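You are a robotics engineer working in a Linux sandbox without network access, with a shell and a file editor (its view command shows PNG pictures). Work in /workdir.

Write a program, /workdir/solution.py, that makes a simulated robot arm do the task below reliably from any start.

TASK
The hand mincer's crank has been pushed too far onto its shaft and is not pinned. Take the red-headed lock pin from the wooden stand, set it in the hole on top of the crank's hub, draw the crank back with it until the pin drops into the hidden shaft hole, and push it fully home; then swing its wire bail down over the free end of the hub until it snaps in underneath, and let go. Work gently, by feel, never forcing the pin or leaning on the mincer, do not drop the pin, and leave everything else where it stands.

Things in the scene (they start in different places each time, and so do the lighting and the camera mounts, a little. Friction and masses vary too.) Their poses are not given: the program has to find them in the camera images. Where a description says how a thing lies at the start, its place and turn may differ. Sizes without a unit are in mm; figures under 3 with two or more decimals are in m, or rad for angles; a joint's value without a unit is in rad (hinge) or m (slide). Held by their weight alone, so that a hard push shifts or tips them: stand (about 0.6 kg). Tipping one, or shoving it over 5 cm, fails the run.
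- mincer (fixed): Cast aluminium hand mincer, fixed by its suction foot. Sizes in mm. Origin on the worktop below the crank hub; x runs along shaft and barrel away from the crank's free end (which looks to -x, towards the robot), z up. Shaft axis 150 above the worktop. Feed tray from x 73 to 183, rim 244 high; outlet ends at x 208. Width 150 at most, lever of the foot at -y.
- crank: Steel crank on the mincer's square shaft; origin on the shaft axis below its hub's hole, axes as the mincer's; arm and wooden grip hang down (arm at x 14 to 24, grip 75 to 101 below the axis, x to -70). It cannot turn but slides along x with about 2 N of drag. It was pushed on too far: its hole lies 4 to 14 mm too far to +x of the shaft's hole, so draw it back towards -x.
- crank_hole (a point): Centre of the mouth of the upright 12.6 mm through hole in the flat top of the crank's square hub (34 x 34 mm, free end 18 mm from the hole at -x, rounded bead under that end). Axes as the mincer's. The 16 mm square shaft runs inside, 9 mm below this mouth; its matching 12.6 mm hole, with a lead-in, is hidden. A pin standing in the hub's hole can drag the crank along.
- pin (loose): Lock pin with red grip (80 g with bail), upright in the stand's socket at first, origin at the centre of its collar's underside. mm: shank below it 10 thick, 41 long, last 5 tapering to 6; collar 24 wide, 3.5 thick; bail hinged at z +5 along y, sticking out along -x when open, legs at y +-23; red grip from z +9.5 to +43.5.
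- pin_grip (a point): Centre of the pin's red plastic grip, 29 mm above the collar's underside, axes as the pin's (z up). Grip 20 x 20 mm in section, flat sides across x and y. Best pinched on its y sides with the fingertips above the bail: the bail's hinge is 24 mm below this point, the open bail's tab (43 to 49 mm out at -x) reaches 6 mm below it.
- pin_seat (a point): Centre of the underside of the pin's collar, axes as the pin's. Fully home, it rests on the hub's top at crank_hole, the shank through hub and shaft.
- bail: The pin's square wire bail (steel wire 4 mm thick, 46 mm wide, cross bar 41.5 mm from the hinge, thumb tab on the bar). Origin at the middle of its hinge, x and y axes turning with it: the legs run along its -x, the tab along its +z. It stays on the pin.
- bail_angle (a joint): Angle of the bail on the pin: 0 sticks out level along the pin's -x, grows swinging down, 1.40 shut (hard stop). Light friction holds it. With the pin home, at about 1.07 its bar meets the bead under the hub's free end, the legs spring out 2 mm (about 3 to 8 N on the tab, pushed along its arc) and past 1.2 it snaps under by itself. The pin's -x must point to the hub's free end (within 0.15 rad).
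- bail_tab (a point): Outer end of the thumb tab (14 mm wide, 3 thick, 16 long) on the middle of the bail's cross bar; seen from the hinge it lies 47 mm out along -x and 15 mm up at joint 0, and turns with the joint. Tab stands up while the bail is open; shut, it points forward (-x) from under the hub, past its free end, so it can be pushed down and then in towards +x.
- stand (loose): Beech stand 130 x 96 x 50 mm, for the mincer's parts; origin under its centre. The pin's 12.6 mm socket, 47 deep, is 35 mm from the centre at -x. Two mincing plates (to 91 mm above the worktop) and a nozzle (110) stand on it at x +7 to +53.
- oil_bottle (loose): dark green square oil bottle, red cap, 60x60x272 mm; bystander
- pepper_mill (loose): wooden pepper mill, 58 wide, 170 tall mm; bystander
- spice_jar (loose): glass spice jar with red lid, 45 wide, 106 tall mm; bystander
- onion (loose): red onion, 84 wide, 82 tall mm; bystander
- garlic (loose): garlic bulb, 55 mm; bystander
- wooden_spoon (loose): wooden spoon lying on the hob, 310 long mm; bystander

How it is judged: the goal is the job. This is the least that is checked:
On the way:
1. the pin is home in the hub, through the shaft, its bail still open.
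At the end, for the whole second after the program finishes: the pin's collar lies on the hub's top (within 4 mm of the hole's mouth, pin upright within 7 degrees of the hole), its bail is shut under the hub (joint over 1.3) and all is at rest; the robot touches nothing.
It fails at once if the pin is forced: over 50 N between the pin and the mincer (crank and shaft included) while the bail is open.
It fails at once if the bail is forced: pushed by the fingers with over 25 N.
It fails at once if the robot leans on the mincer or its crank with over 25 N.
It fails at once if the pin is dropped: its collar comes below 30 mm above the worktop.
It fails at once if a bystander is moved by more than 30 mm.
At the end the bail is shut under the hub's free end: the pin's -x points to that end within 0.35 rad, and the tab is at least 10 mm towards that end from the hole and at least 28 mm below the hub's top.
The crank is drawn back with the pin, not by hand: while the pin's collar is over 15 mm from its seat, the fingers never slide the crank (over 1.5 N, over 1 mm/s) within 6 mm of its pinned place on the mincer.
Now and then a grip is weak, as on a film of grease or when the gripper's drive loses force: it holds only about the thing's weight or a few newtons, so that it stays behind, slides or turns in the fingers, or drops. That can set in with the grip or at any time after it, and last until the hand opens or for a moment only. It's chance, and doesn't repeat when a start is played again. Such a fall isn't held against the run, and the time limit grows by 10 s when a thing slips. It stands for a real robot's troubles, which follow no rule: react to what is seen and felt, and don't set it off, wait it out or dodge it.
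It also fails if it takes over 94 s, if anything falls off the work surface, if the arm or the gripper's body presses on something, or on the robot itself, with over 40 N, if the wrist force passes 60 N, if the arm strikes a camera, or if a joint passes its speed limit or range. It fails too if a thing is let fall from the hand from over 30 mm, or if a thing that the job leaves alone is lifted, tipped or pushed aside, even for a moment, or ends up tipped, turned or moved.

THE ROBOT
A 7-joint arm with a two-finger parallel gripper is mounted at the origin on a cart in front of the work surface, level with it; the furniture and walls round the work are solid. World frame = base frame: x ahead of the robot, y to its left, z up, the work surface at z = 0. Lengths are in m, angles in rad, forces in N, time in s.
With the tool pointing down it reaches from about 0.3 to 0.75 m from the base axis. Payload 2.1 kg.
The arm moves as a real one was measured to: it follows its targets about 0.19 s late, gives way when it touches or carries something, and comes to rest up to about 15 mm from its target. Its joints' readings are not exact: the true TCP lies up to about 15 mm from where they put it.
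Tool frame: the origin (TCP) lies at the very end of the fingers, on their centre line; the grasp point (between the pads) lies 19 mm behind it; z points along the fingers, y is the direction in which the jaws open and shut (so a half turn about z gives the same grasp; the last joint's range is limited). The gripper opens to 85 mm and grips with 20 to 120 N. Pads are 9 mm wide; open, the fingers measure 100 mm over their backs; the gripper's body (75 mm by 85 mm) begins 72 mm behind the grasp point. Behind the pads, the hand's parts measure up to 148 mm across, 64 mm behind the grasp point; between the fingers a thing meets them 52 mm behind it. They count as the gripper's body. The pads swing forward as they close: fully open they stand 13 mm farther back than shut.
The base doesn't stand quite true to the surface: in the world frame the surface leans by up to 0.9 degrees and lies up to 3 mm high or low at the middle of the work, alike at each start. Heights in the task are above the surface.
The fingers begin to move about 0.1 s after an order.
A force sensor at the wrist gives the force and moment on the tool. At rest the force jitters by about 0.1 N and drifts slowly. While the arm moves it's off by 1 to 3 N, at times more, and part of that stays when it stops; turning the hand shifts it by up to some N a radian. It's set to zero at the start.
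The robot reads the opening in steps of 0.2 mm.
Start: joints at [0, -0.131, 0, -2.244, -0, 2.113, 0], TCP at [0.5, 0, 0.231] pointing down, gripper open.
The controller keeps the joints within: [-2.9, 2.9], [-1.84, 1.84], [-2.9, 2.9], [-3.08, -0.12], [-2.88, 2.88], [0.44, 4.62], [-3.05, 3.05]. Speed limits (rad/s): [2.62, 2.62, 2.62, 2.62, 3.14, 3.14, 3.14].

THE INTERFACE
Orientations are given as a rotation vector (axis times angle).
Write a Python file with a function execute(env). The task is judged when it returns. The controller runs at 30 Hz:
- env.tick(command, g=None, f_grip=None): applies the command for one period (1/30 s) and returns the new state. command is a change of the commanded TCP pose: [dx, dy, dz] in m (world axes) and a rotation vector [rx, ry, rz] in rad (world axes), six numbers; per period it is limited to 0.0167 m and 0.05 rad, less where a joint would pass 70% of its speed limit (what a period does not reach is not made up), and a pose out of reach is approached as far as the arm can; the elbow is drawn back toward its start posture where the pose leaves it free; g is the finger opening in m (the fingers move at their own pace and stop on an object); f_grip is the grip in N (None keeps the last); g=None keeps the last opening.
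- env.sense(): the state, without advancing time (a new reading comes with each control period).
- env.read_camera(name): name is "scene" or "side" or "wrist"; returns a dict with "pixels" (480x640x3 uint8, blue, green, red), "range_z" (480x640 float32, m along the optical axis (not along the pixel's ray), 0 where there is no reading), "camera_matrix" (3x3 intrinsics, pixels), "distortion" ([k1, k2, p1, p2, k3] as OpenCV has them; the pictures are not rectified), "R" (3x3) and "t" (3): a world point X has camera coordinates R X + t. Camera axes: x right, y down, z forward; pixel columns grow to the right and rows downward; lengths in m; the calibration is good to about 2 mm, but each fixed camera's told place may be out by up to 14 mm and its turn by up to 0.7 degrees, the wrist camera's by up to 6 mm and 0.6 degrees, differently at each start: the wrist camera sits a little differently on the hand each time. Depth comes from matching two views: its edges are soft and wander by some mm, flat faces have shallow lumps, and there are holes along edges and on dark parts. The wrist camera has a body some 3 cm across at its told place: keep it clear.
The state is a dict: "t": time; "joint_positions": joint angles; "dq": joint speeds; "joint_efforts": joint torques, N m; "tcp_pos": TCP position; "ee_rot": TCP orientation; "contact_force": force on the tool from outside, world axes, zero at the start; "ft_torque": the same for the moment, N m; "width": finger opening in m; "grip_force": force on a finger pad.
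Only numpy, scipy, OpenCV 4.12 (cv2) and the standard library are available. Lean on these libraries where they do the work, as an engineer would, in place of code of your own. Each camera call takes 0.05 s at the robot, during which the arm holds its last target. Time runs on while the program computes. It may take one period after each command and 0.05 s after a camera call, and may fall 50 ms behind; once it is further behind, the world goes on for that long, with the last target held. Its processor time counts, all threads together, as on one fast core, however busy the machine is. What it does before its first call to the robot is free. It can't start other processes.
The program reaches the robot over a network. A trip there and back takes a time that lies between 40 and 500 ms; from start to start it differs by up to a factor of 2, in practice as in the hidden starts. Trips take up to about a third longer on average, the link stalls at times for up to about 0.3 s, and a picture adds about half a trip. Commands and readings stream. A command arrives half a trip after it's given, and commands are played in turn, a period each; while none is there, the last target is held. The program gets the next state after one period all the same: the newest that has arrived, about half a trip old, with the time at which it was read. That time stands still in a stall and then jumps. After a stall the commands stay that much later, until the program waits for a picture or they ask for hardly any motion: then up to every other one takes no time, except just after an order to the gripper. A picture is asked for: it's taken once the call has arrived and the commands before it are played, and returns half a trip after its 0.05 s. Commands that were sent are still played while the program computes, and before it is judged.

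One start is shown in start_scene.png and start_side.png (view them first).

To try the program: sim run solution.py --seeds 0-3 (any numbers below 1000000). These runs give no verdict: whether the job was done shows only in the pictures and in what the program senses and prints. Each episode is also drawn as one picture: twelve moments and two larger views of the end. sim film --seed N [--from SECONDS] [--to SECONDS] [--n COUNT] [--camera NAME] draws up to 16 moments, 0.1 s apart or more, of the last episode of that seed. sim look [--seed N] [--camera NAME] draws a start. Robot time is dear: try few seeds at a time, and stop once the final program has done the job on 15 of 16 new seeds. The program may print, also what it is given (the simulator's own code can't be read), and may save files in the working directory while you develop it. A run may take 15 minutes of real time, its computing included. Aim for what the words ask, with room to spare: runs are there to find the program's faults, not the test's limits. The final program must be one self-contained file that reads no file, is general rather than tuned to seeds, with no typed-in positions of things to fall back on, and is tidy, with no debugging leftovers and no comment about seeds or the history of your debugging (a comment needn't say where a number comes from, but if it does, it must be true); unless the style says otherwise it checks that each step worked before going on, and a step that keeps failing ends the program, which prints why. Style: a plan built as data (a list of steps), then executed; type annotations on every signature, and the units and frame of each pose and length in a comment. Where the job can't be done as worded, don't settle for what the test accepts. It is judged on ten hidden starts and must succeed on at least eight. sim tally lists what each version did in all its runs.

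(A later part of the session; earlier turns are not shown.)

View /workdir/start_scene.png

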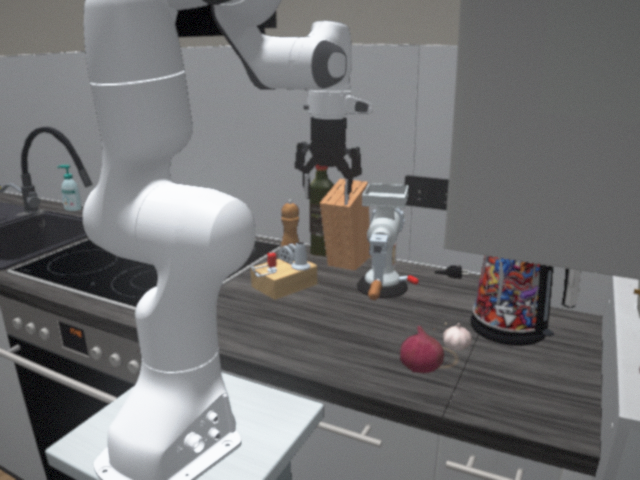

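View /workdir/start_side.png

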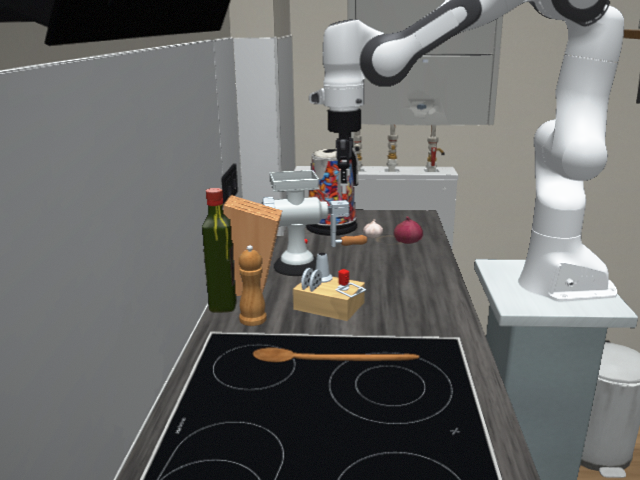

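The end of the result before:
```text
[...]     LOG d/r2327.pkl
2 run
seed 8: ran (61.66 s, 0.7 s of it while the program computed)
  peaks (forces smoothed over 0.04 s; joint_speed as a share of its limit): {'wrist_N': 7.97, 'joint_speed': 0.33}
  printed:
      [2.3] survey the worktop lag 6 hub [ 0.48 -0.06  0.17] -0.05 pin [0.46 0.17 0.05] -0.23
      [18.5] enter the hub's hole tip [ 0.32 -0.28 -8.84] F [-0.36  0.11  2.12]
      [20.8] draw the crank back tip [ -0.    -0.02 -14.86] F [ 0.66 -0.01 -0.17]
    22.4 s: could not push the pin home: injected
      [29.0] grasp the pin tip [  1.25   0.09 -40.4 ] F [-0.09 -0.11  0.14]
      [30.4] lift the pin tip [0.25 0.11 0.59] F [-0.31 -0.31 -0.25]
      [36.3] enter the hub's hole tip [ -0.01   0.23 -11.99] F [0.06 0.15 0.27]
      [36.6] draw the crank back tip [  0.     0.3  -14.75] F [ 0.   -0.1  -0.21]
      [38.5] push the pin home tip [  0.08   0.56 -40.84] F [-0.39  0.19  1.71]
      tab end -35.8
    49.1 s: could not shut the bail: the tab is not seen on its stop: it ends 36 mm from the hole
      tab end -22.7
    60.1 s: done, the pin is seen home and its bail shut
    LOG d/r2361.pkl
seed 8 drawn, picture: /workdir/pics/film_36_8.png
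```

```bash
cd /workdir; for v in "H -0.0125" "I -0.0045"; do set -- $v; cp dev.py f$1.py; cat >> f$1.py <<E
def _draw(j):
    a = j.arm; h = j.hub; a.relax(j.free_trim); a.move(j.tool_for(h, -0.0075)); a.settle(0.0007)
    a.move(j.tool_for(h, -0.0075, $2), 0.003); a.settle(0.0007); a.relax(j.free_trim)
    print('placed', j.tip(h) / MM); j.hub = h @ at(j.tip(h)[0])
PLAN[7] = Step(PLAN[7].name, _draw, 'find the pin', Job.set_down)
del PLAN[-1]
E
sim run f$1.py --seeds 8 | grep -v '^1 run'; done
```

```text
seed 8: ran (34.5 s, 0.85 s of it while the program computed)
  peaks (forces smoothed over 0.04 s; joint_speed as a share of its limit): {'wrist_N': 8.37, 'joint_speed': 0.33}
  printed:
      [2.3] survey the worktop lag 6 hub [ 0.48 -0.06  0.17] -0.05 pin [0.46 0.17 0.05] -0.23
      [19.0] enter the hub's hole tip [ 0.62  0.09 -8.81] F [-0.46  0.19  2.25]
    placed [-12.76   0.04  -7.66]
      [26.4] draw the crank back tip [ 0.    0.04 -7.66] F [ 0.63 -0.07 -0.25]
      [29.4] push the pin home tip [  0.52   0.43 -40.57] F [-0.87 -0.07  3.33]
    33.0 s: done, the pin is seen home and its bail shut
    LOG d/r2398.pkl
seed 8 drawn, picture: /workdir/pics/film_37_8.png
seed 8: ran (31.27 s, 0.45 s of it while the program computed)
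  peaks (forces smoothed over 0.04 s; joint_speed as a share of its limit): {'wrist_N': 10.71, 'joint_speed': 0.33}
  printed:
      [2.3] survey the worktop lag 6 hub [ 0.48 -0.06  0.17] -0.05 pin [0.46 0.17 0.05] -0.23
      [18.4] enter the hub's hole tip [ 0.3  -0.02 -8.76] F [-0.24  0.11  2.11]
    placed [-4.17 -0.05 -6.9 ]
      [23.6] draw the crank back tip [ 0.   -0.05 -6.9 ] F [ 1.68 -0.12 -0.02]
      [26.8] push the pin home tip [ -0.11   0.36 -40.54] F [-1.07  0.27  2.42]
    29.8 s: done, the pin is seen home and its bail shut
    LOG d/r2422.pkl
seed 8 drawn, picture: /workdir/pics/film_38_8.png
```

```bash
cd /workdir; cat solution.py | sed -n '75,700p'; python3 - <<'E'
import ast
t=ast.parse(open('/workdir/solution.py').read())
for n in ast.walk(t):
    if isinstance(n,ast.FunctionDef):
        if n.returns is None or any(a.annotation is None and a.arg!='self' for a in n.args.args): print('UNANNOTATED',n.name)
import re; s=open('/workdir/solution.py').read()
print([w for w in set(re.findall(r'\b[A-Z][A-Z_]{2,}\b',s)) if len(re.findall(r'\b'+w+r'\b',s))<2])
E
```

```text
DOWN = Pose(np.zeros(3), np.diag([1.0, -1.0, -1.0]))  # tool pointing down, in a frame with z up


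# ---------------------------------------------------------------- the arm

# Modified Denavit-Hartenberg rows: a (m), d (m), alpha (rad).
LINKS = ((0, 0.333, 0), (0, 0, -np.pi / 2), (0, 0.316, np.pi / 2), (0.0825, 0, np.pi / 2),
         (-0.0825, 0.384, -np.pi / 2), (0, 0, np.pi / 2), (0.088, 0, np.pi / 2))
FLANGE, TCP = 0.107, 0.2984  # m, along the last joint's axis
# The arm acts like springs at its flange and in its joints, with dry friction in the joints.
FLANGE_STIFFNESS = np.diag([400.0, 400, 400, 15, 15, 15])  # N/m, N m/rad
JOINT_STIFFNESS = np.diag([40.0, 30, 50, 25, 35, 25, 10])  # N m/rad
JOINT_FRICTION = np.array([0.22, 0.75, 0.28, 0.62, 0.5, 0.52, 0.25])  # N m, on the low side
FRICTION_BAND = 0.002  # rad of joint error at which the friction is made up in full
TRIM_GAIN = 0.47  # share of a pose error that is integrated away within one lag
TRIM_STEP = np.repeat([0.006, 0.03], 3)  # m, rad: largest error that is integrated
TRIM_MOST = np.repeat([0.03, 0.1], 3)  # m, rad
ARM_DELAY = 0.17  # s from a command's arrival until the arm is there


def jacobians(q: Array) -> tuple[Array, Array]:
    """Jacobians of the TCP and of the flange (world axes) at joint angles q (rad)."""
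    frame, axes, origins = at(), [], []
    for (a, d, alpha), angle in zip(LINKS, q):
        frame = frame @ Pose(a * X, turn(alpha * X)) @ Pose(d * Z, turn(angle * Z))
        axes.append(frame.R[:, 2])
        origins.append(frame.p)
    tcp, flange = (np.vstack([np.cross(axes, frame.apply(reach * Z) - origins).T, np.transpose(axes)])
                   for reach in (TCP, FLANGE))
    return tcp, flange


def link_trip(env: Any) -> float:
    """The network's round trip (s); a picture takes 0.05 s and one and a half of them."""
    times = []
    for _ in range(4):
        env.read_camera("wrist")
        times.append(env.sense()["t"])
    return float(np.clip((np.diff(times).min() - 0.05) / 1.5, 0.04, 0.5))


class Arm:
    """Makes the soft, sticky arm track a reference pose, and press with a wanted force."""

    def __init__(self, env: Any) -> None:
        self.env = env
        self.lag = round((ARM_DELAY + link_trip(env)) / DT)  # periods until a command shows in the readings
        self.state = env.sense()
        self.ref = self.sent = self.pose  # TCP in the world: wanted, and last commanded
        self.past = deque([self.ref] * (self.lag + 3), maxlen=self.lag + 3)  # past[2] is due now
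        self.trim = np.zeros(6)  # integrated pose error: m, rad, world axes
        self.forces = deque([np.zeros(3)], maxlen=12)  # N, world axes
        self.zero = np.zeros(3)  # N, world axes
        self.fresh = True  # False while the link stalls
        self.opening: Optional[float] = None  # m
        self.grip: Optional[float] = None  # N

    @property
    def pose(self) -> Pose:
        """Measured TCP in the world."""
        return Pose(np.array(self.state["tcp_pos"]), turn(self.state["ee_rot"]))

    @property
    def force(self) -> Array:
        """Force on the tool since the last tare (N, world axes), lightly smoothed."""
        return np.mean(list(self.forces)[-3:], axis=0) - self.zero

    def tare(self) -> None:
        """Take the present force for zero; for use at rest, out of contact."""
        self.zero = np.mean(self.forces, axis=0)

    def step(self, ref: Optional[Pose] = None, push: Array = np.zeros(3),
             soft: Array = np.zeros((3, 3))) -> None:
        """One period towards ref (TCP in the world), pressing with push (N, world axes).

        soft projects onto the world directions in which the position is left to the contact.
        """
        self.ref = ref or self.ref
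        self.past.append(self.ref)
        jac, jac_flange = jacobians(self.state["joint_positions"])
        # Shift of the command (m, rad) that adds 1 N m at each joint.
        give = jac @ np.linalg.inv(jac_flange.T @ FLANGE_STIFFNESS @ jac_flange + JOINT_STIFFNESS)
        error = np.mean([self.pose.twist_to(self.past[i]) for i in (0, 2, 4)], axis=0)
        ahead = self.past[2].twist_to(self.ref)
        if self.fresh:  # integrate the error, but not while moving fast
            calm = np.exp(-np.linalg.norm(ahead[:3]) / 0.012 - np.linalg.norm(ahead[3:]) / 0.06)
            held = np.r_[error[:3] - soft @ error[:3], error[3:]]
            self.trim += calm * TRIM_GAIN / self.lag * np.clip(held, -TRIM_STEP, TRIM_STEP)
            self.trim = np.clip(self.trim, -TRIM_MOST, TRIM_MOST)
        wanted = np.linalg.pinv(jac) @ (ahead + error)  # rad; each joint is helped over its friction
        torque = JOINT_FRICTION * np.clip(wanted / FRICTION_BAND, -1, 1) + jac[:3].T @ push
        change = self.sent.twist_to(self.ref.moved(self.trim + give @ torque))
        change /= max(1.0, np.linalg.norm(change[:3]) / 0.013, np.linalg.norm(change[3:]) / 0.04)  # m, rad a period
        self.sent = self.sent.moved(change)
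        state = self.env.tick(change, self.opening, self.grip)
        self.fresh = state["t"] > self.state["t"]
        self.state = state
        if self.fresh:
            self.forces.append(np.array(state["contact_force"]))

    def relax(self, trim: Array) -> None:
        """Stop pressing: stay where the tool is, with a trim (m, rad) from before the contact."""
        self.ref, self.trim = Pose(self.pose.p, self.ref.R), trim.copy()
        self.past.extend([self.ref] * len(self.past))
        for _ in range(self.lag):
            self.step(soft=np.eye(3))

    def wait(self, seconds: float) -> None:
        """Hold the reference."""
        for _ in range(round(seconds / DT)):
            self.step()

    def move(self, goal: Pose, speed: float = 0.2) -> None:
        """Smooth straight move to goal (TCP in the world) at a mean speed (m/s)."""
        start = self.ref
        twist = start.twist_to(goal)
        seconds = max(0.4, np.linalg.norm(twist[:3]) / speed, np.linalg.norm(twist[3:]) / 0.55)
        for u in np.linspace(0, np.pi, round(seconds / DT) + 1)[1:]:
            self.step(start.moved(twist * (1 - np.cos(u)) / 2))

    def settle(self, tolerance: float = 1 * MM, seconds: float = 2.5) -> None:
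        """Wait until the TCP rests within tolerance (m) of the reference, or the time is up."""
        good = 0
        for _ in range(round(seconds / DT)):
            before = self.pose
            self.step()
            error = self.pose.twist_to(self.ref)
            near = max(np.linalg.norm(error[:3]), 0.06 * np.linalg.norm(error[3:])) < tolerance
            still = np.linalg.norm(self.pose.p - before.p) < max(0.15 * MM, 0.1 * tolerance)
            good = good + self.fresh if near and still else 0
            if good >= 4:
                return


# ---------------------------------------------------------------- seeing

HUB_HEIGHT = 167 * MM  # hub's top above the worktop
HUB_FRONT, HUB_BACK, HUB_HALF = -18 * MM, 24 * MM, 17 * MM  # outline of that top, hub frame
HOLE_RADIUS, CHAMFER = 6.3 * MM, 1.5 * MM
STAND_HEIGHT = 50 * MM  # above the worktop
SHANK = 41 * MM  # length below the pin's origin
GRIP_MIDDLE, GRIP_TOP = 26.5 * MM, 43.5 * MM  # z, pin frame
GRIP_HALF, GRIP_ROUND = 10 * MM, 7 * MM  # half its thickness; radius of its edges as depth shows them
HINGE = 5 * MM  # z of the bail's hinge, pin frame
BAIL_REACH, BAIL_HALF = 41.5 * MM, 23 * MM  # cross bar along -x, legs along y, bail frame
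PAD_HALF = 4.5 * MM  # half the fingertips' width along the tool's x


def grid(xs: Array, ys: Array) -> Array:
    """Points (m) of a frame's xy plane, shaped (len(xs), len(ys), 3)."""
    return np.stack(np.meshgrid(xs, ys, [0.0], indexing="ij"), axis=-1)[:, :, 0]


class View:
    """One wrist picture, with the camera and the tool placed in the world."""

    def __init__(self, shot: dict, rays: Array, tool: Pose, mount: Pose) -> None:
        self.shot = shot
        self.tool, self.camera = tool, tool @ mount  # in the world
        self.colour = shot["pixels"].astype(np.float32)
        self.grey = self.colour.min(axis=2)  # bare metal is bright in all three channels
        self.valid = shot["range_z"] > 0
        self.points = self.camera.apply(rays * shot["range_z"][..., None])  # m, world
        blue, green, red = cv2.split(self.colour)
        self.red = (red > 35) & (red > 1.7 * green) & (red > 1.7 * blue)

    def pixels(self, points: Array) -> Array:
        """Column and row at which world points (m) are seen."""
        inside = self.camera.local(points)
        flat = inside[..., :2] / inside[..., 2:]
        flat = flat * (1 + self.shot["distortion"][0] * np.sum(flat ** 2, axis=-1, keepdims=True))
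        matrix = self.shot["camera_matrix"]
        return flat * np.diag(matrix)[:2] + matrix[:2, 2]

    def sample(self, image: Array, points: Array) -> Array:
        """Values of a one-channel image where world points (m) are seen."""
        where = np.moveaxis(self.pixels(points)[..., ::-1], -1, 0)
        return ndimage.map_coordinates(image, where, output=float, order=1, mode="nearest")

    def worktop(self) -> Pose:
        """A frame in the world whose xy plane is the worktop."""
        low = self.valid[::5, ::5] & (np.abs(self.points[::5, ::5, 2]) < 0.03)
        if low.sum() < 1000:
            raise StepFailed("too little of the worktop is in view")
        points, grey = self.points[::5, ::5][low], self.grey[::5, ::5][low]
        points = points[grey > 0.55 * np.percentile(grey, 75)]  # not the black hob, which stands proud
        near = np.ones(len(points), bool)
        for band in np.array([8, 4, 3, 2, 2, 2, 2]) * MM:
            middle = points[near].mean(axis=0)
            normal = np.linalg.eigh(np.cov(points[near].T))[1][:, 0]
            near = np.abs((points - middle) @ normal) < band
        return Pose(middle, turn(np.cross(Z, normal * np.sign(normal[2]))))


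class Eye:
    """The wrist camera."""

    def __init__(self, arm: Arm) -> None:
        self.arm = arm
        shot = arm.env.read_camera("wrist")
        # The camera in the tool frame: as told, and as corrected.
        self.told_mount = self.mount = arm.pose.inverse() @ Pose(shot["t"], shot["R"]).inverse()
        rows, columns = shot["range_z"].shape
        pixels = np.dstack(np.meshgrid(np.arange(columns), np.arange(rows))).astype(np.float32)
        flat = cv2.undistortPoints(pixels.reshape(-1, 1, 2), shot["camera_matrix"], shot["distortion"])
        self.rays = np.dstack([flat.reshape(rows, columns, 2), np.ones((rows, columns))])

    def look(self) -> View:
        """Take a picture; the camera's told pose gives the tool's at that instant."""
        shot = self.arm.env.read_camera("wrist")
        tool = (self.told_mount @ Pose(shot["t"], shot["R"])).inverse()
        return View(shot, self.rays, tool, self.mount)


def find_fingertips(view: View) -> Array:
    """Where the end of the shut fingers appears in the tool frame (m); zero if the mount is true."""
    x, y, z = view.tool.local(view.points[view.valid]).T
    tips = (np.abs(x + PAD_HALF) < 12 * MM) & (np.abs(y) < 20 * MM) & (np.abs(z + 16 * MM) < 8 * MM)
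    if tips.sum() < 100:
        raise StepFailed("the fingertips are not in view")
    middle = np.mean(np.percentile(y[tips], [5, 95]))
    face = np.percentile(x[tips & (np.abs(y - middle) < 2.5 * MM)], 60)
    # On the side facing the camera, the two pads make a black stripe between grey flanks.
    ys, zs = middle + np.arange(-3, 3, 0.1) * MM, np.arange(-18, 14, 0.25) * MM
    side = grid(ys, zs)[..., [2, 0, 1]] + face * X
    left, centre, right = (view.sample(view.grey, view.tool.apply(side + shift * Y))
                           for shift in (-3 * MM, 0.0, 3 * MM))
    stripe = np.minimum(left, right) - centre
    profile = stripe[:, zs < -7 * MM].mean(axis=1)
    weight = np.maximum(profile - 0.5 * profile.max(), 0)
    if profile.max() < 10:
        raise StepFailed("the pads do not show between the fingertips")
    along = weight @ stripe / weight.sum()
    ended = (zs > -9 * MM) & (along < 0.5 * np.median(along[zs < -7 * MM]))
    return np.array([face + PAD_HALF, weight @ ys / weight.sum(), zs[np.argmax(ended)]])


def best_fit(score: Callable[[Pose], float], guess: Pose, step: float) -> Pose:
    """The pose with the highest score near guess, within its xy plane; step (m) sets the scale."""
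    def pose(u: Array) -> Pose:
        return guess @ at(step * u[0], step * u[1], yaw=30 * step * u[2])

    simplex = np.vstack([np.zeros(3), np.eye(3)])
    return pose(optimize.minimize(lambda u: -score(pose(u)), simplex[0], method="Nelder-Mead",
                                  options={"initial_simplex": simplex, "xatol": 0.05, "fatol": 1.0}).x)


def hub_outline() -> tuple[Array, Array]:
    """Points (m, hub frame) on the edges of the hub's top, and directions away from the metal."""
    along = np.linspace(HUB_FRONT + 2 * MM, HUB_BACK - 2 * MM, 24)
    across = np.linspace(-HUB_HALF + 2 * MM, HUB_HALF - 2 * MM, 20)
    ring = np.array([turn(angle * Z) @ X for angle in np.linspace(0, 2 * np.pi, 48, endpoint=False)])
    edges = [(grid(along, [HUB_HALF]), Y), (grid(along, [-HUB_HALF]), -Y), (grid([HUB_FRONT], across), -X),
             (grid([HUB_BACK], across), X), (HOLE_RADIUS * ring - CHAMFER * Z, -ring)]
    points = [edge.reshape(-1, 3) for edge, _ in edges]
    return np.vstack(points), np.vstack([np.broadcast_to(out, p.shape) for p, (_, out) in zip(points, edges)])


def refine_hub(view: View, guess: Pose) -> Pose:
    """The hub frame in the world, from the edges of its top; guess is good to about 10 mm."""
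    worktop = view.worktop()
    rough = worktop.inverse() @ guess
    hub = worktop @ at(*rough.p[:2], HUB_HEIGHT, yaw=rough.yaw)
    near = hub.local(view.points)
    height = near[..., 2]
    level = view.valid & (np.abs(height) < 2 * MM) & (np.hypot(near[..., 0], near[..., 1]) < 0.04)
    if level.sum() < 300:
        raise StepFailed("the hub's top is not where it was expected")
    hub = hub @ at(z=np.median(height[level]))
    covered = view.valid & (height > 2.5 * MM)  # by the fingers or the pin
    points, outward = hub_outline()

    # First the outline in depth: level ground inside it, none outside.
    rim = points[:, 2] == 0
    inside, outside = points[rim] - 2.5 * MM * outward[rim], points[rim] + 2.5 * MM * outward[rim]
    vote = level.astype(np.float32) - (view.valid & (height < -4 * MM))
    shifts = grid(*[np.arange(-12, 13, 1.5) * MM] * 2).reshape(-1, 1, 3)
    votes = view.sample(vote, hub.apply(inside + shifts)) - view.sample(vote, hub.apply(outside + shifts))
    hub = hub @ at(*shifts[np.argmax(votes.sum(axis=1)), 0])

    # Then the sharper edges in the picture.
    shown = view.sample(cv2.dilate(covered.astype(np.float32), np.ones((5, 5))), hub.apply(points)) < 0.5
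    if shown.sum() < 35:
        raise StepFailed("the hub is hidden")
    points, outward = points[shown], outward[shown]

    def contrast(pose: Pose, reach: float) -> float:
< truncated lines 288-328 >
...t = view.sample(view.grey, bail.apply([points - aside, points, points + aside]))
    return float(np.mean(np.tanh((np.abs(centre - left) + np.abs(centre - right) - np.abs(left - right)) / 60)))


def fit_grip(view: View, guess: Pose) -> Optional[Pose]:
    """The pin frame in the world, fitted to the red grip within the xz plane of guess.

    None if the grip is not there.
    """
    core = cv2.erode(view.red.astype(np.uint8), np.ones((5, 5))) > 0
    points = guess.local(view.points[view.valid & core])
    points = points[(np.abs(points - GRIP_MIDDLE * Z) < [0.035, 5 * MM, 0.045]).all(axis=1)]
    if len(points) < 100:
        return None
    points = points[::len(points) // 1000 + 1]
    flats = np.array([GRIP_HALF, GRIP_TOP - GRIP_MIDDLE]) - GRIP_ROUND

    def pose(u: Array) -> Pose:
        """The pin in the frame of guess: its grip shifted by u[:2] (mm) and pitched by u[2] / 20 (rad)."""
        return at(u[0] * MM, 0, GRIP_MIDDLE + u[1] * MM, pitch=u[2] * 0.05) @ at(z=-GRIP_MIDDLE)

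    def gaps(u: Array) -> Array:
        """Distances (mm) of the points from the grip's rounded section."""
        past = np.abs(pose(u).local(points) - GRIP_MIDDLE * Z)[:, ::2] - flats
        return (np.linalg.norm(np.maximum(past, 0), axis=1) + np.minimum(past.max(axis=1), 0) - GRIP_ROUND) / MM

    x, z = points[:, 0].mean() + 0.6 * GRIP_HALF, np.percentile(points[:, 2], 90) - GRIP_TOP
    for pitch in (0.0, 8.0, -8.0):
        fit = optimize.least_squares(gaps, [x / MM, z / MM, pitch], loss="soft_l1", f_scale=0.5, max_nfev=30)
        if np.percentile(np.abs(fit.fun), 80) < 1.0:
            return guess @ pose(fit.x)
    return None


def find_standing_pin(view: View) -> Pose:
    """The frame, in the world, of the pin standing in the stand's socket."""
    worktop = view.worktop()
    points = worktop.local(view.points)
    height = points[..., 2] - STAND_HEIGHT
    tops = view.red & view.valid & (np.abs(height - GRIP_TOP) < 5 * MM)
    labels, count = ndimage.label(ndimage.binary_closing(tops))
    wood = points[view.valid & (np.abs(height) < 3 * MM)]
    for label in range(1, count + 1):
        patch = points[(labels == label) & view.valid][:, :2] / MM  # mm, worktop frame
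        if len(patch) < 40:
            continue
        centre, sides, _ = cv2.minAreaRect(patch.astype(np.float32))
        centre = np.array(centre) * MM
        around = wood[np.linalg.norm(wood[:, :2] - centre, axis=1) < 0.03, 2]
        if 13 < min(sides) and max(sides) < 26 and len(around) > len(patch):
            hinge = worktop @ at(*centre, np.median(around) + HINGE)
            bail = max((hinge @ at(yaw=yaw) for yaw in np.arange(-np.pi, np.pi, 0.04)),
                       key=lambda pose: wire_score(view, pose))
            pin = best_fit(lambda pose: wire_score(view, pose), bail, MM) @ at(z=-HINGE)
            fitted = fit_grip(view, pin)
            return pin if fitted is None else pin @ at(pin.local(fitted.apply(GRIP_MIDDLE * Z))[0])
    raise StepFailed("the pin is not in view in its stand")


def find_tab_end(view: View, hub: Pose) -> float:
    """x (m, hub frame) of the outer end of the bail's tab, wherever on its arc it is."""
    points = hub.local(view.points[view.valid])
    lane = (np.abs(points - [-0.035, 0, -0.007]) < [0.025, 5 * MM, 0.036]).all(axis=1)
    if lane.sum() < 100:
        raise StepFailed("the hub's free end is not in view")
    return float(np.sort(points[lane, 0])[10])


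# ---------------------------------------------------------------- the job

# TCP in the world (m) from which the worktop is surveyed, in the order they are tried.
VIEWPOINTS = ((0.49, -0.02, 0.36), (0.50, -0.14, 0.38), (0.50, 0.12, 0.38), (0.58, -0.02, 0.38))
TRAVEL_HEIGHT = 0.27  # m, world z at which the empty fingers clear the mincer
OPENING = 45 * MM  # between the open fingers
PIN_GRIP, LIGHT_GRIP = 80.0, 20.0  # N
PINCH = 13 * MM  # z of the fingertips in the pin frame, above the bail's hinge
CARRY_CLEARANCE = 25 * MM  # the pin's tip above the hub's top
ENTERED_DEPTH = 6.5 * MM  # tip below the hub's top: past the hub's chamfer
DIPPED_DEPTH = 12 * MM  # the same: in the lead-in of the shaft's hole
SAFE_DEPTH = 20 * MM  # tip below a hole's mouth: the pin stands by itself
HOME_DEPTH = SHANK - 2.5 * MM  # the same: the collar is down
LONGEST_DRAW = 20 * MM  # travel of the tip along the hub's -x, play included
DRAW_SPEED, FEED_SPEED = 0.005, 0.010  # m/s
TOUCH_FORCE, DRAW_PRESS, ROCK_FORCE, SEAT_PRESS, MOST_FORCE = 2.0, 3.0, 3.5, 6.0, 14.0  # N
PUSH_TILT = 0.2  # rad; the hand leans back over the bail so that it clears the pin's grip
TAB_PUSH_POINT = np.array([-45, 0, 14]) * MM  # bail frame, just inside the tab's end
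# TCP in the hub frame (m): round the bail's arc, down past the hub's end, then in towards it.
PUSH_PATH = np.array([bail_frame(angle).apply(TAB_PUSH_POINT) for angle in np.linspace(-0.2, 1.25, 30)]
                     + [[-25.5 * MM, 0, -38 * MM], [-25.5 * MM, 0, -44 * MM], [-23.5 * MM, 0, -44 * MM]])
SHUT_TAB_END = -22.8 * MM  # x, hub frame, with the bail on its stop; 4 mm farther out at 1.3 rad


class Job:
    """What is known of the scene, and the actions of the plan."""

    def __init__(self, env: Any) -> None:
        self.arm = Arm(env)
        self.eye = Eye(self.arm)
        self.hub = at()  # hub frame in the world
        self.hub_before: Optional[Pose] = None  # the same before the crank was first drawn
        self.socket = at()  # frame of the pin standing in the stand, in the world
        self.pin = at()  # frame of the pin to be grasped, in the world
        self.pin_at_hub = False  # the pin was last known to be at the hub, not at the stand
        self.held: Optional[Pose] = None  # pin frame in the tool frame, while it is held
        self.seen = at()  # the same as the camera last fitted it, with that fit's bias
        self.free_trim = np.zeros(6)  # the arm's trim just before contact (m, rad)

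    # ---- helpers

    @property
    def grip_weak(self) -> bool:
        return self.arm.state["grip_force"] < 0.4 * PIN_GRIP

    def tool_for(self, hole: Pose, height: float, x: float = 0.0, y: float = 0.0) -> Pose:
        """TCP in the world that holds the pin upright with its tip at (x, y, height) (m) of a hole's frame."""
        return hole @ at(x, y, height + SHANK) @ self.held.inverse()

    def tip(self, hole: Pose) -> Array:
        """The held pin's tip (m) in a hole's frame."""
        return hole.local((self.arm.pose @ self.held).apply(-SHANK * Z))

    def leaning(self, x: float, y: float, z: float) -> Pose:
        """TCP in the world, at (x, y, z) (m) of the hub frame, tilted for pushing the bail."""
        return self.hub @ at(x, y, z, pitch=-PUSH_TILT) @ DOWN

    def via(self) -> Pose:
        """TCP in the world above the stand from which the way to the hub misses the feed tray."""
        x, y, _ = self.hub.local(self.socket.p)
        return self.tool_for(self.hub, CARRY_CLEARANCE, min(x, 0.3 * abs(y)), y)

    def rise(self, height: float, speed: float) -> None:
        """Go straight up by height (m) at speed (m/s)."""
        self.arm.move(self.arm.ref.moved(np.r_[height * self.hub.R[:, 2], 0, 0, 0]), speed)

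    def track_pin(self, view: View) -> Optional[str]:
        """Update where the pin sits in the hand; say what is amiss with the hold, if anything."""
        fitted = fit_grip(view, view.tool @ self.seen)
        if fitted is None or self.arm.state["width"] < 12 * MM:
            self.held = None
            return "the pin has left the fingers"
        seen = view.tool.inverse() @ fitted
        slid = np.linalg.norm(seen.apply(GRIP_MIDDLE * Z) - self.seen.apply(GRIP_MIDDLE * Z))
        turned = np.linalg.norm(self.seen.twist_to(seen)[3:])
        if slid > 1.2 * MM or turned > 0.06:
            self.held, self.seen = seen @ self.seen.inverse() @ self.held, seen
            return f"the pin slid {slid / MM:.1f} mm and turned {turned:.2f} rad in the fingers"
        return "the grip has lost its force" if self.grip_weak else None

    def check_hold(self) -> View:
        """A picture in which the pin is still held as it was."""
        view = self.eye.look()
        trouble = self.track_pin(view)
        if trouble:
            raise StepFailed(trouble)
        return view

    def feed(self, hole: Pose, depth: float) -> None:
        """Lower the tip from above a hole until it touches something or is depth (m) below the mouth."""
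        arm = self.arm
        start = min(5 * MM, self.tip(hole)[2])
        arm.move(self.tool_for(hole, start), 0.03)
        arm.settle(0.8 * MM, 2.0)
        arm.tare()
        self.free_trim = arm.trim.copy()
        for height in np.arange(start, -depth - 2 * MM, -FEED_SPEED * DT):
            arm.step(self.tool_for(hole, height))
            if arm.force @ hole.R[:, 2] > TOUCH_FORCE:
                return

    def sink(self, hole: Pose, depth: float, most: float) -> None:
        """Press the pin down a hole with about most (N) until it rests deeper than depth (m).

        The hand gives way sideways, and rocks along the hole's x if the pin catches higher up.
        """
        arm, along, up = self.arm, hole.R[:, 0], hole.R[:, 2]
        arm.trim = self.free_trim.copy()
        aside, push, caught = self.tip(hole)[:2], 2.0, 0.0  # m, hole frame; N; s
        heights: deque[float] = deque(maxlen=8)
        for _ in range(round(7 / DT)):
            height, force = self.tip(hole)[2], arm.force @ hole.R
            if arm.fresh:
                heights.append(height)
            resting = len(heights) == heights.maxlen and np.ptp(heights) < 0.3 * MM and force[2] > 0.5 * most
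            if (resting and height < -depth) or np.linalg.norm(force) > MOST_FORCE:
                return
            if arm.fresh:
                aside = np.clip(aside + 0.002 * DT * force[:2], -6 * MM, 6 * MM)
                push = np.clip(push + 0.3 * DT * (most - force[2]), 1, most + 3)
                caught = caught + DT if resting or (caught and np.ptp(heights) < 1.5 * MM) else 0.0
            rock = ROCK_FORCE * np.sin(2 * np.pi * caught / 1.5)
            arm.step(self.tool_for(hole, height - 1.5 * MM, *aside), rock * along - push * up, np.eye(3))

    def open_fingers(self) -> None:
        """Open, and wait until the opening is read back."""
        self.arm.opening = OPENING
        for _ in range(round(2 / DT)):
            self.arm.step()
            if self.arm.state["width"] > OPENING - 3 * MM:
                self.held = None
                return
        raise StepFailed("the fingers do not open")

    # ---- steps

    def calibrate(self) -> None:
        """Correct the camera's mount by where it sees the shut fingertips."""
        self.arm.opening, self.arm.grip = 0.0, LIGHT_GRIP
        self.arm.move(at(*VIEWPOINTS[0]) @ DOWN)
        self.arm.settle(4 * MM)
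        error = find_fingertips(self.eye.look())
        if np.linalg.norm(error) > 12 * MM:
            raise StepFailed("the fingertips are not where the camera's mount allows")
        self.eye.mount = at(*-error) @ self.eye.mount

    def survey(self) -> None:
        """Find the hub and the pin."""
        found, missing = {}, ""
        for viewpoint in VIEWPOINTS:
            if viewpoint is not VIEWPOINTS[0]:
                self.arm.move(at(*viewpoint) @ DOWN)
                self.arm.settle(4 * MM)
            view = self.eye.look()
            for finder in (find_hub, find_standing_pin):
                try:
                    found[finder] = found.get(finder) or finder(view)
                except StepFailed as why:
                    missing = str(why)
            if len(found) == 2:
                self.hub, self.socket = found[find_hub], found[find_standing_pin]
                return
        raise StepFailed(missing)

    def find_pin(self) -> None:
        """Measure the pin from just above it: in the hub's hole if it was left there, else in the stand."""
        arm = self.arm
        arm.opening = OPENING
        if self.pin_at_hub:
            arm.move(self.hub @ at(z=0.11) @ DOWN, 0.12)
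            arm.settle(3 * MM)
            pin = fit_grip(self.eye.look(), self.hub)
            if pin is not None:
                self.pin = Pose(pin.apply(GRIP_MIDDLE * Z), self.hub.R) @ at(z=-GRIP_MIDDLE)
                return
            self.pin_at_hub = False
        above = self.socket @ at(z=0.07) @ DOWN
        if np.linalg.norm(above.p[:2] - arm.ref.p[:2]) > 0.03:
            arm.move(Pose(np.r_[above.p[:2], TRAVEL_HEIGHT], above.R))
        arm.move(above, 0.15)
        arm.settle(3 * MM)
        self.pin = self.socket = find_standing_pin(self.eye.look())

    def grasp(self) -> None:
        """Pinch the red grip on its y sides and measure how it sits in the hand."""
        arm = self.arm
        pinch = self.pin @ at(z=PINCH) @ DOWN
        arm.move(pinch @ at(z=-0.037), 0.06)
        arm.move(pinch, 0.05)
        arm.settle(1 * MM, 1.5)
        arm.opening, arm.grip = 0.0, PIN_GRIP
        arm.wait(0.4 + arm.lag * DT)
        view = self.eye.look()
        fitted = fit_grip(view, view.tool @ DOWN @ at(z=-PINCH))
        if fitted is None or not 14 * MM < arm.state["width"] < 22 * MM:
            raise StepFailed("the fingers did not close on the pin's grip")
        if self.grip_weak:
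            raise StepFailed("the grip has no force")
        self.held = self.seen = view.tool.inverse() @ fitted
        if not self.pin_at_hub:  # standing on its collar, the pin is more surely upright than the fit can tell
            lean = (view.tool.inverse() @ self.pin).R[0, 2]
            self.held = Pose(self.seen.apply(GRIP_MIDDLE * Z), DOWN.R) @ at(pitch=lean) @ at(z=-GRIP_MIDDLE)

    def lift(self) -> None:
        """Draw the pin out of its hole, looking halfway whether it comes along."""
        length = -self.tip(self.hub if self.pin_at_hub else self.socket)[2] + 14 * MM
        for _ in range(2):
            self.rise(length / 2, 0.05)
            self.check_hold()

    def line_up(self) -> None:
        """Bring the tip over the hub's hole, measuring the hub twice on the way down."""
        arm = self.arm
        if not self.pin_at_hub:
            arm.move(self.via(), 0.15)
            self.pin_at_hub = True
        for height, speed, tolerance in ((CARRY_CLEARANCE, 0.15, 3 * MM), (7 * MM, 0.03, 1.5 * MM)):
            arm.move(self.tool_for(self.hub, height), speed)
            arm.settle(tolerance)
            self.hub = refine_hub(self.check_hold(), self.hub)

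    def enter(self) -> None:
        """Stand the pin in the hub's hole, on the shaft."""
        self.feed(self.hub, DIPPED_DEPTH)
        if -ENTERED_DEPTH < self.tip(self.hub)[2] < -1 * MM:  # caught on the chamfer
            self.sink(self.hub, ENTERED_DEPTH, DRAW_PRESS + 1)
        self.check_hold()
        if self.tip(self.hub)[2] > -ENTERED_DEPTH:
            raise StepFailed("the pin's tip stopped short of the shaft")

    def draw(self) -> None:
['MORPH_OPEN', 'MORPH_CLOSE']
```

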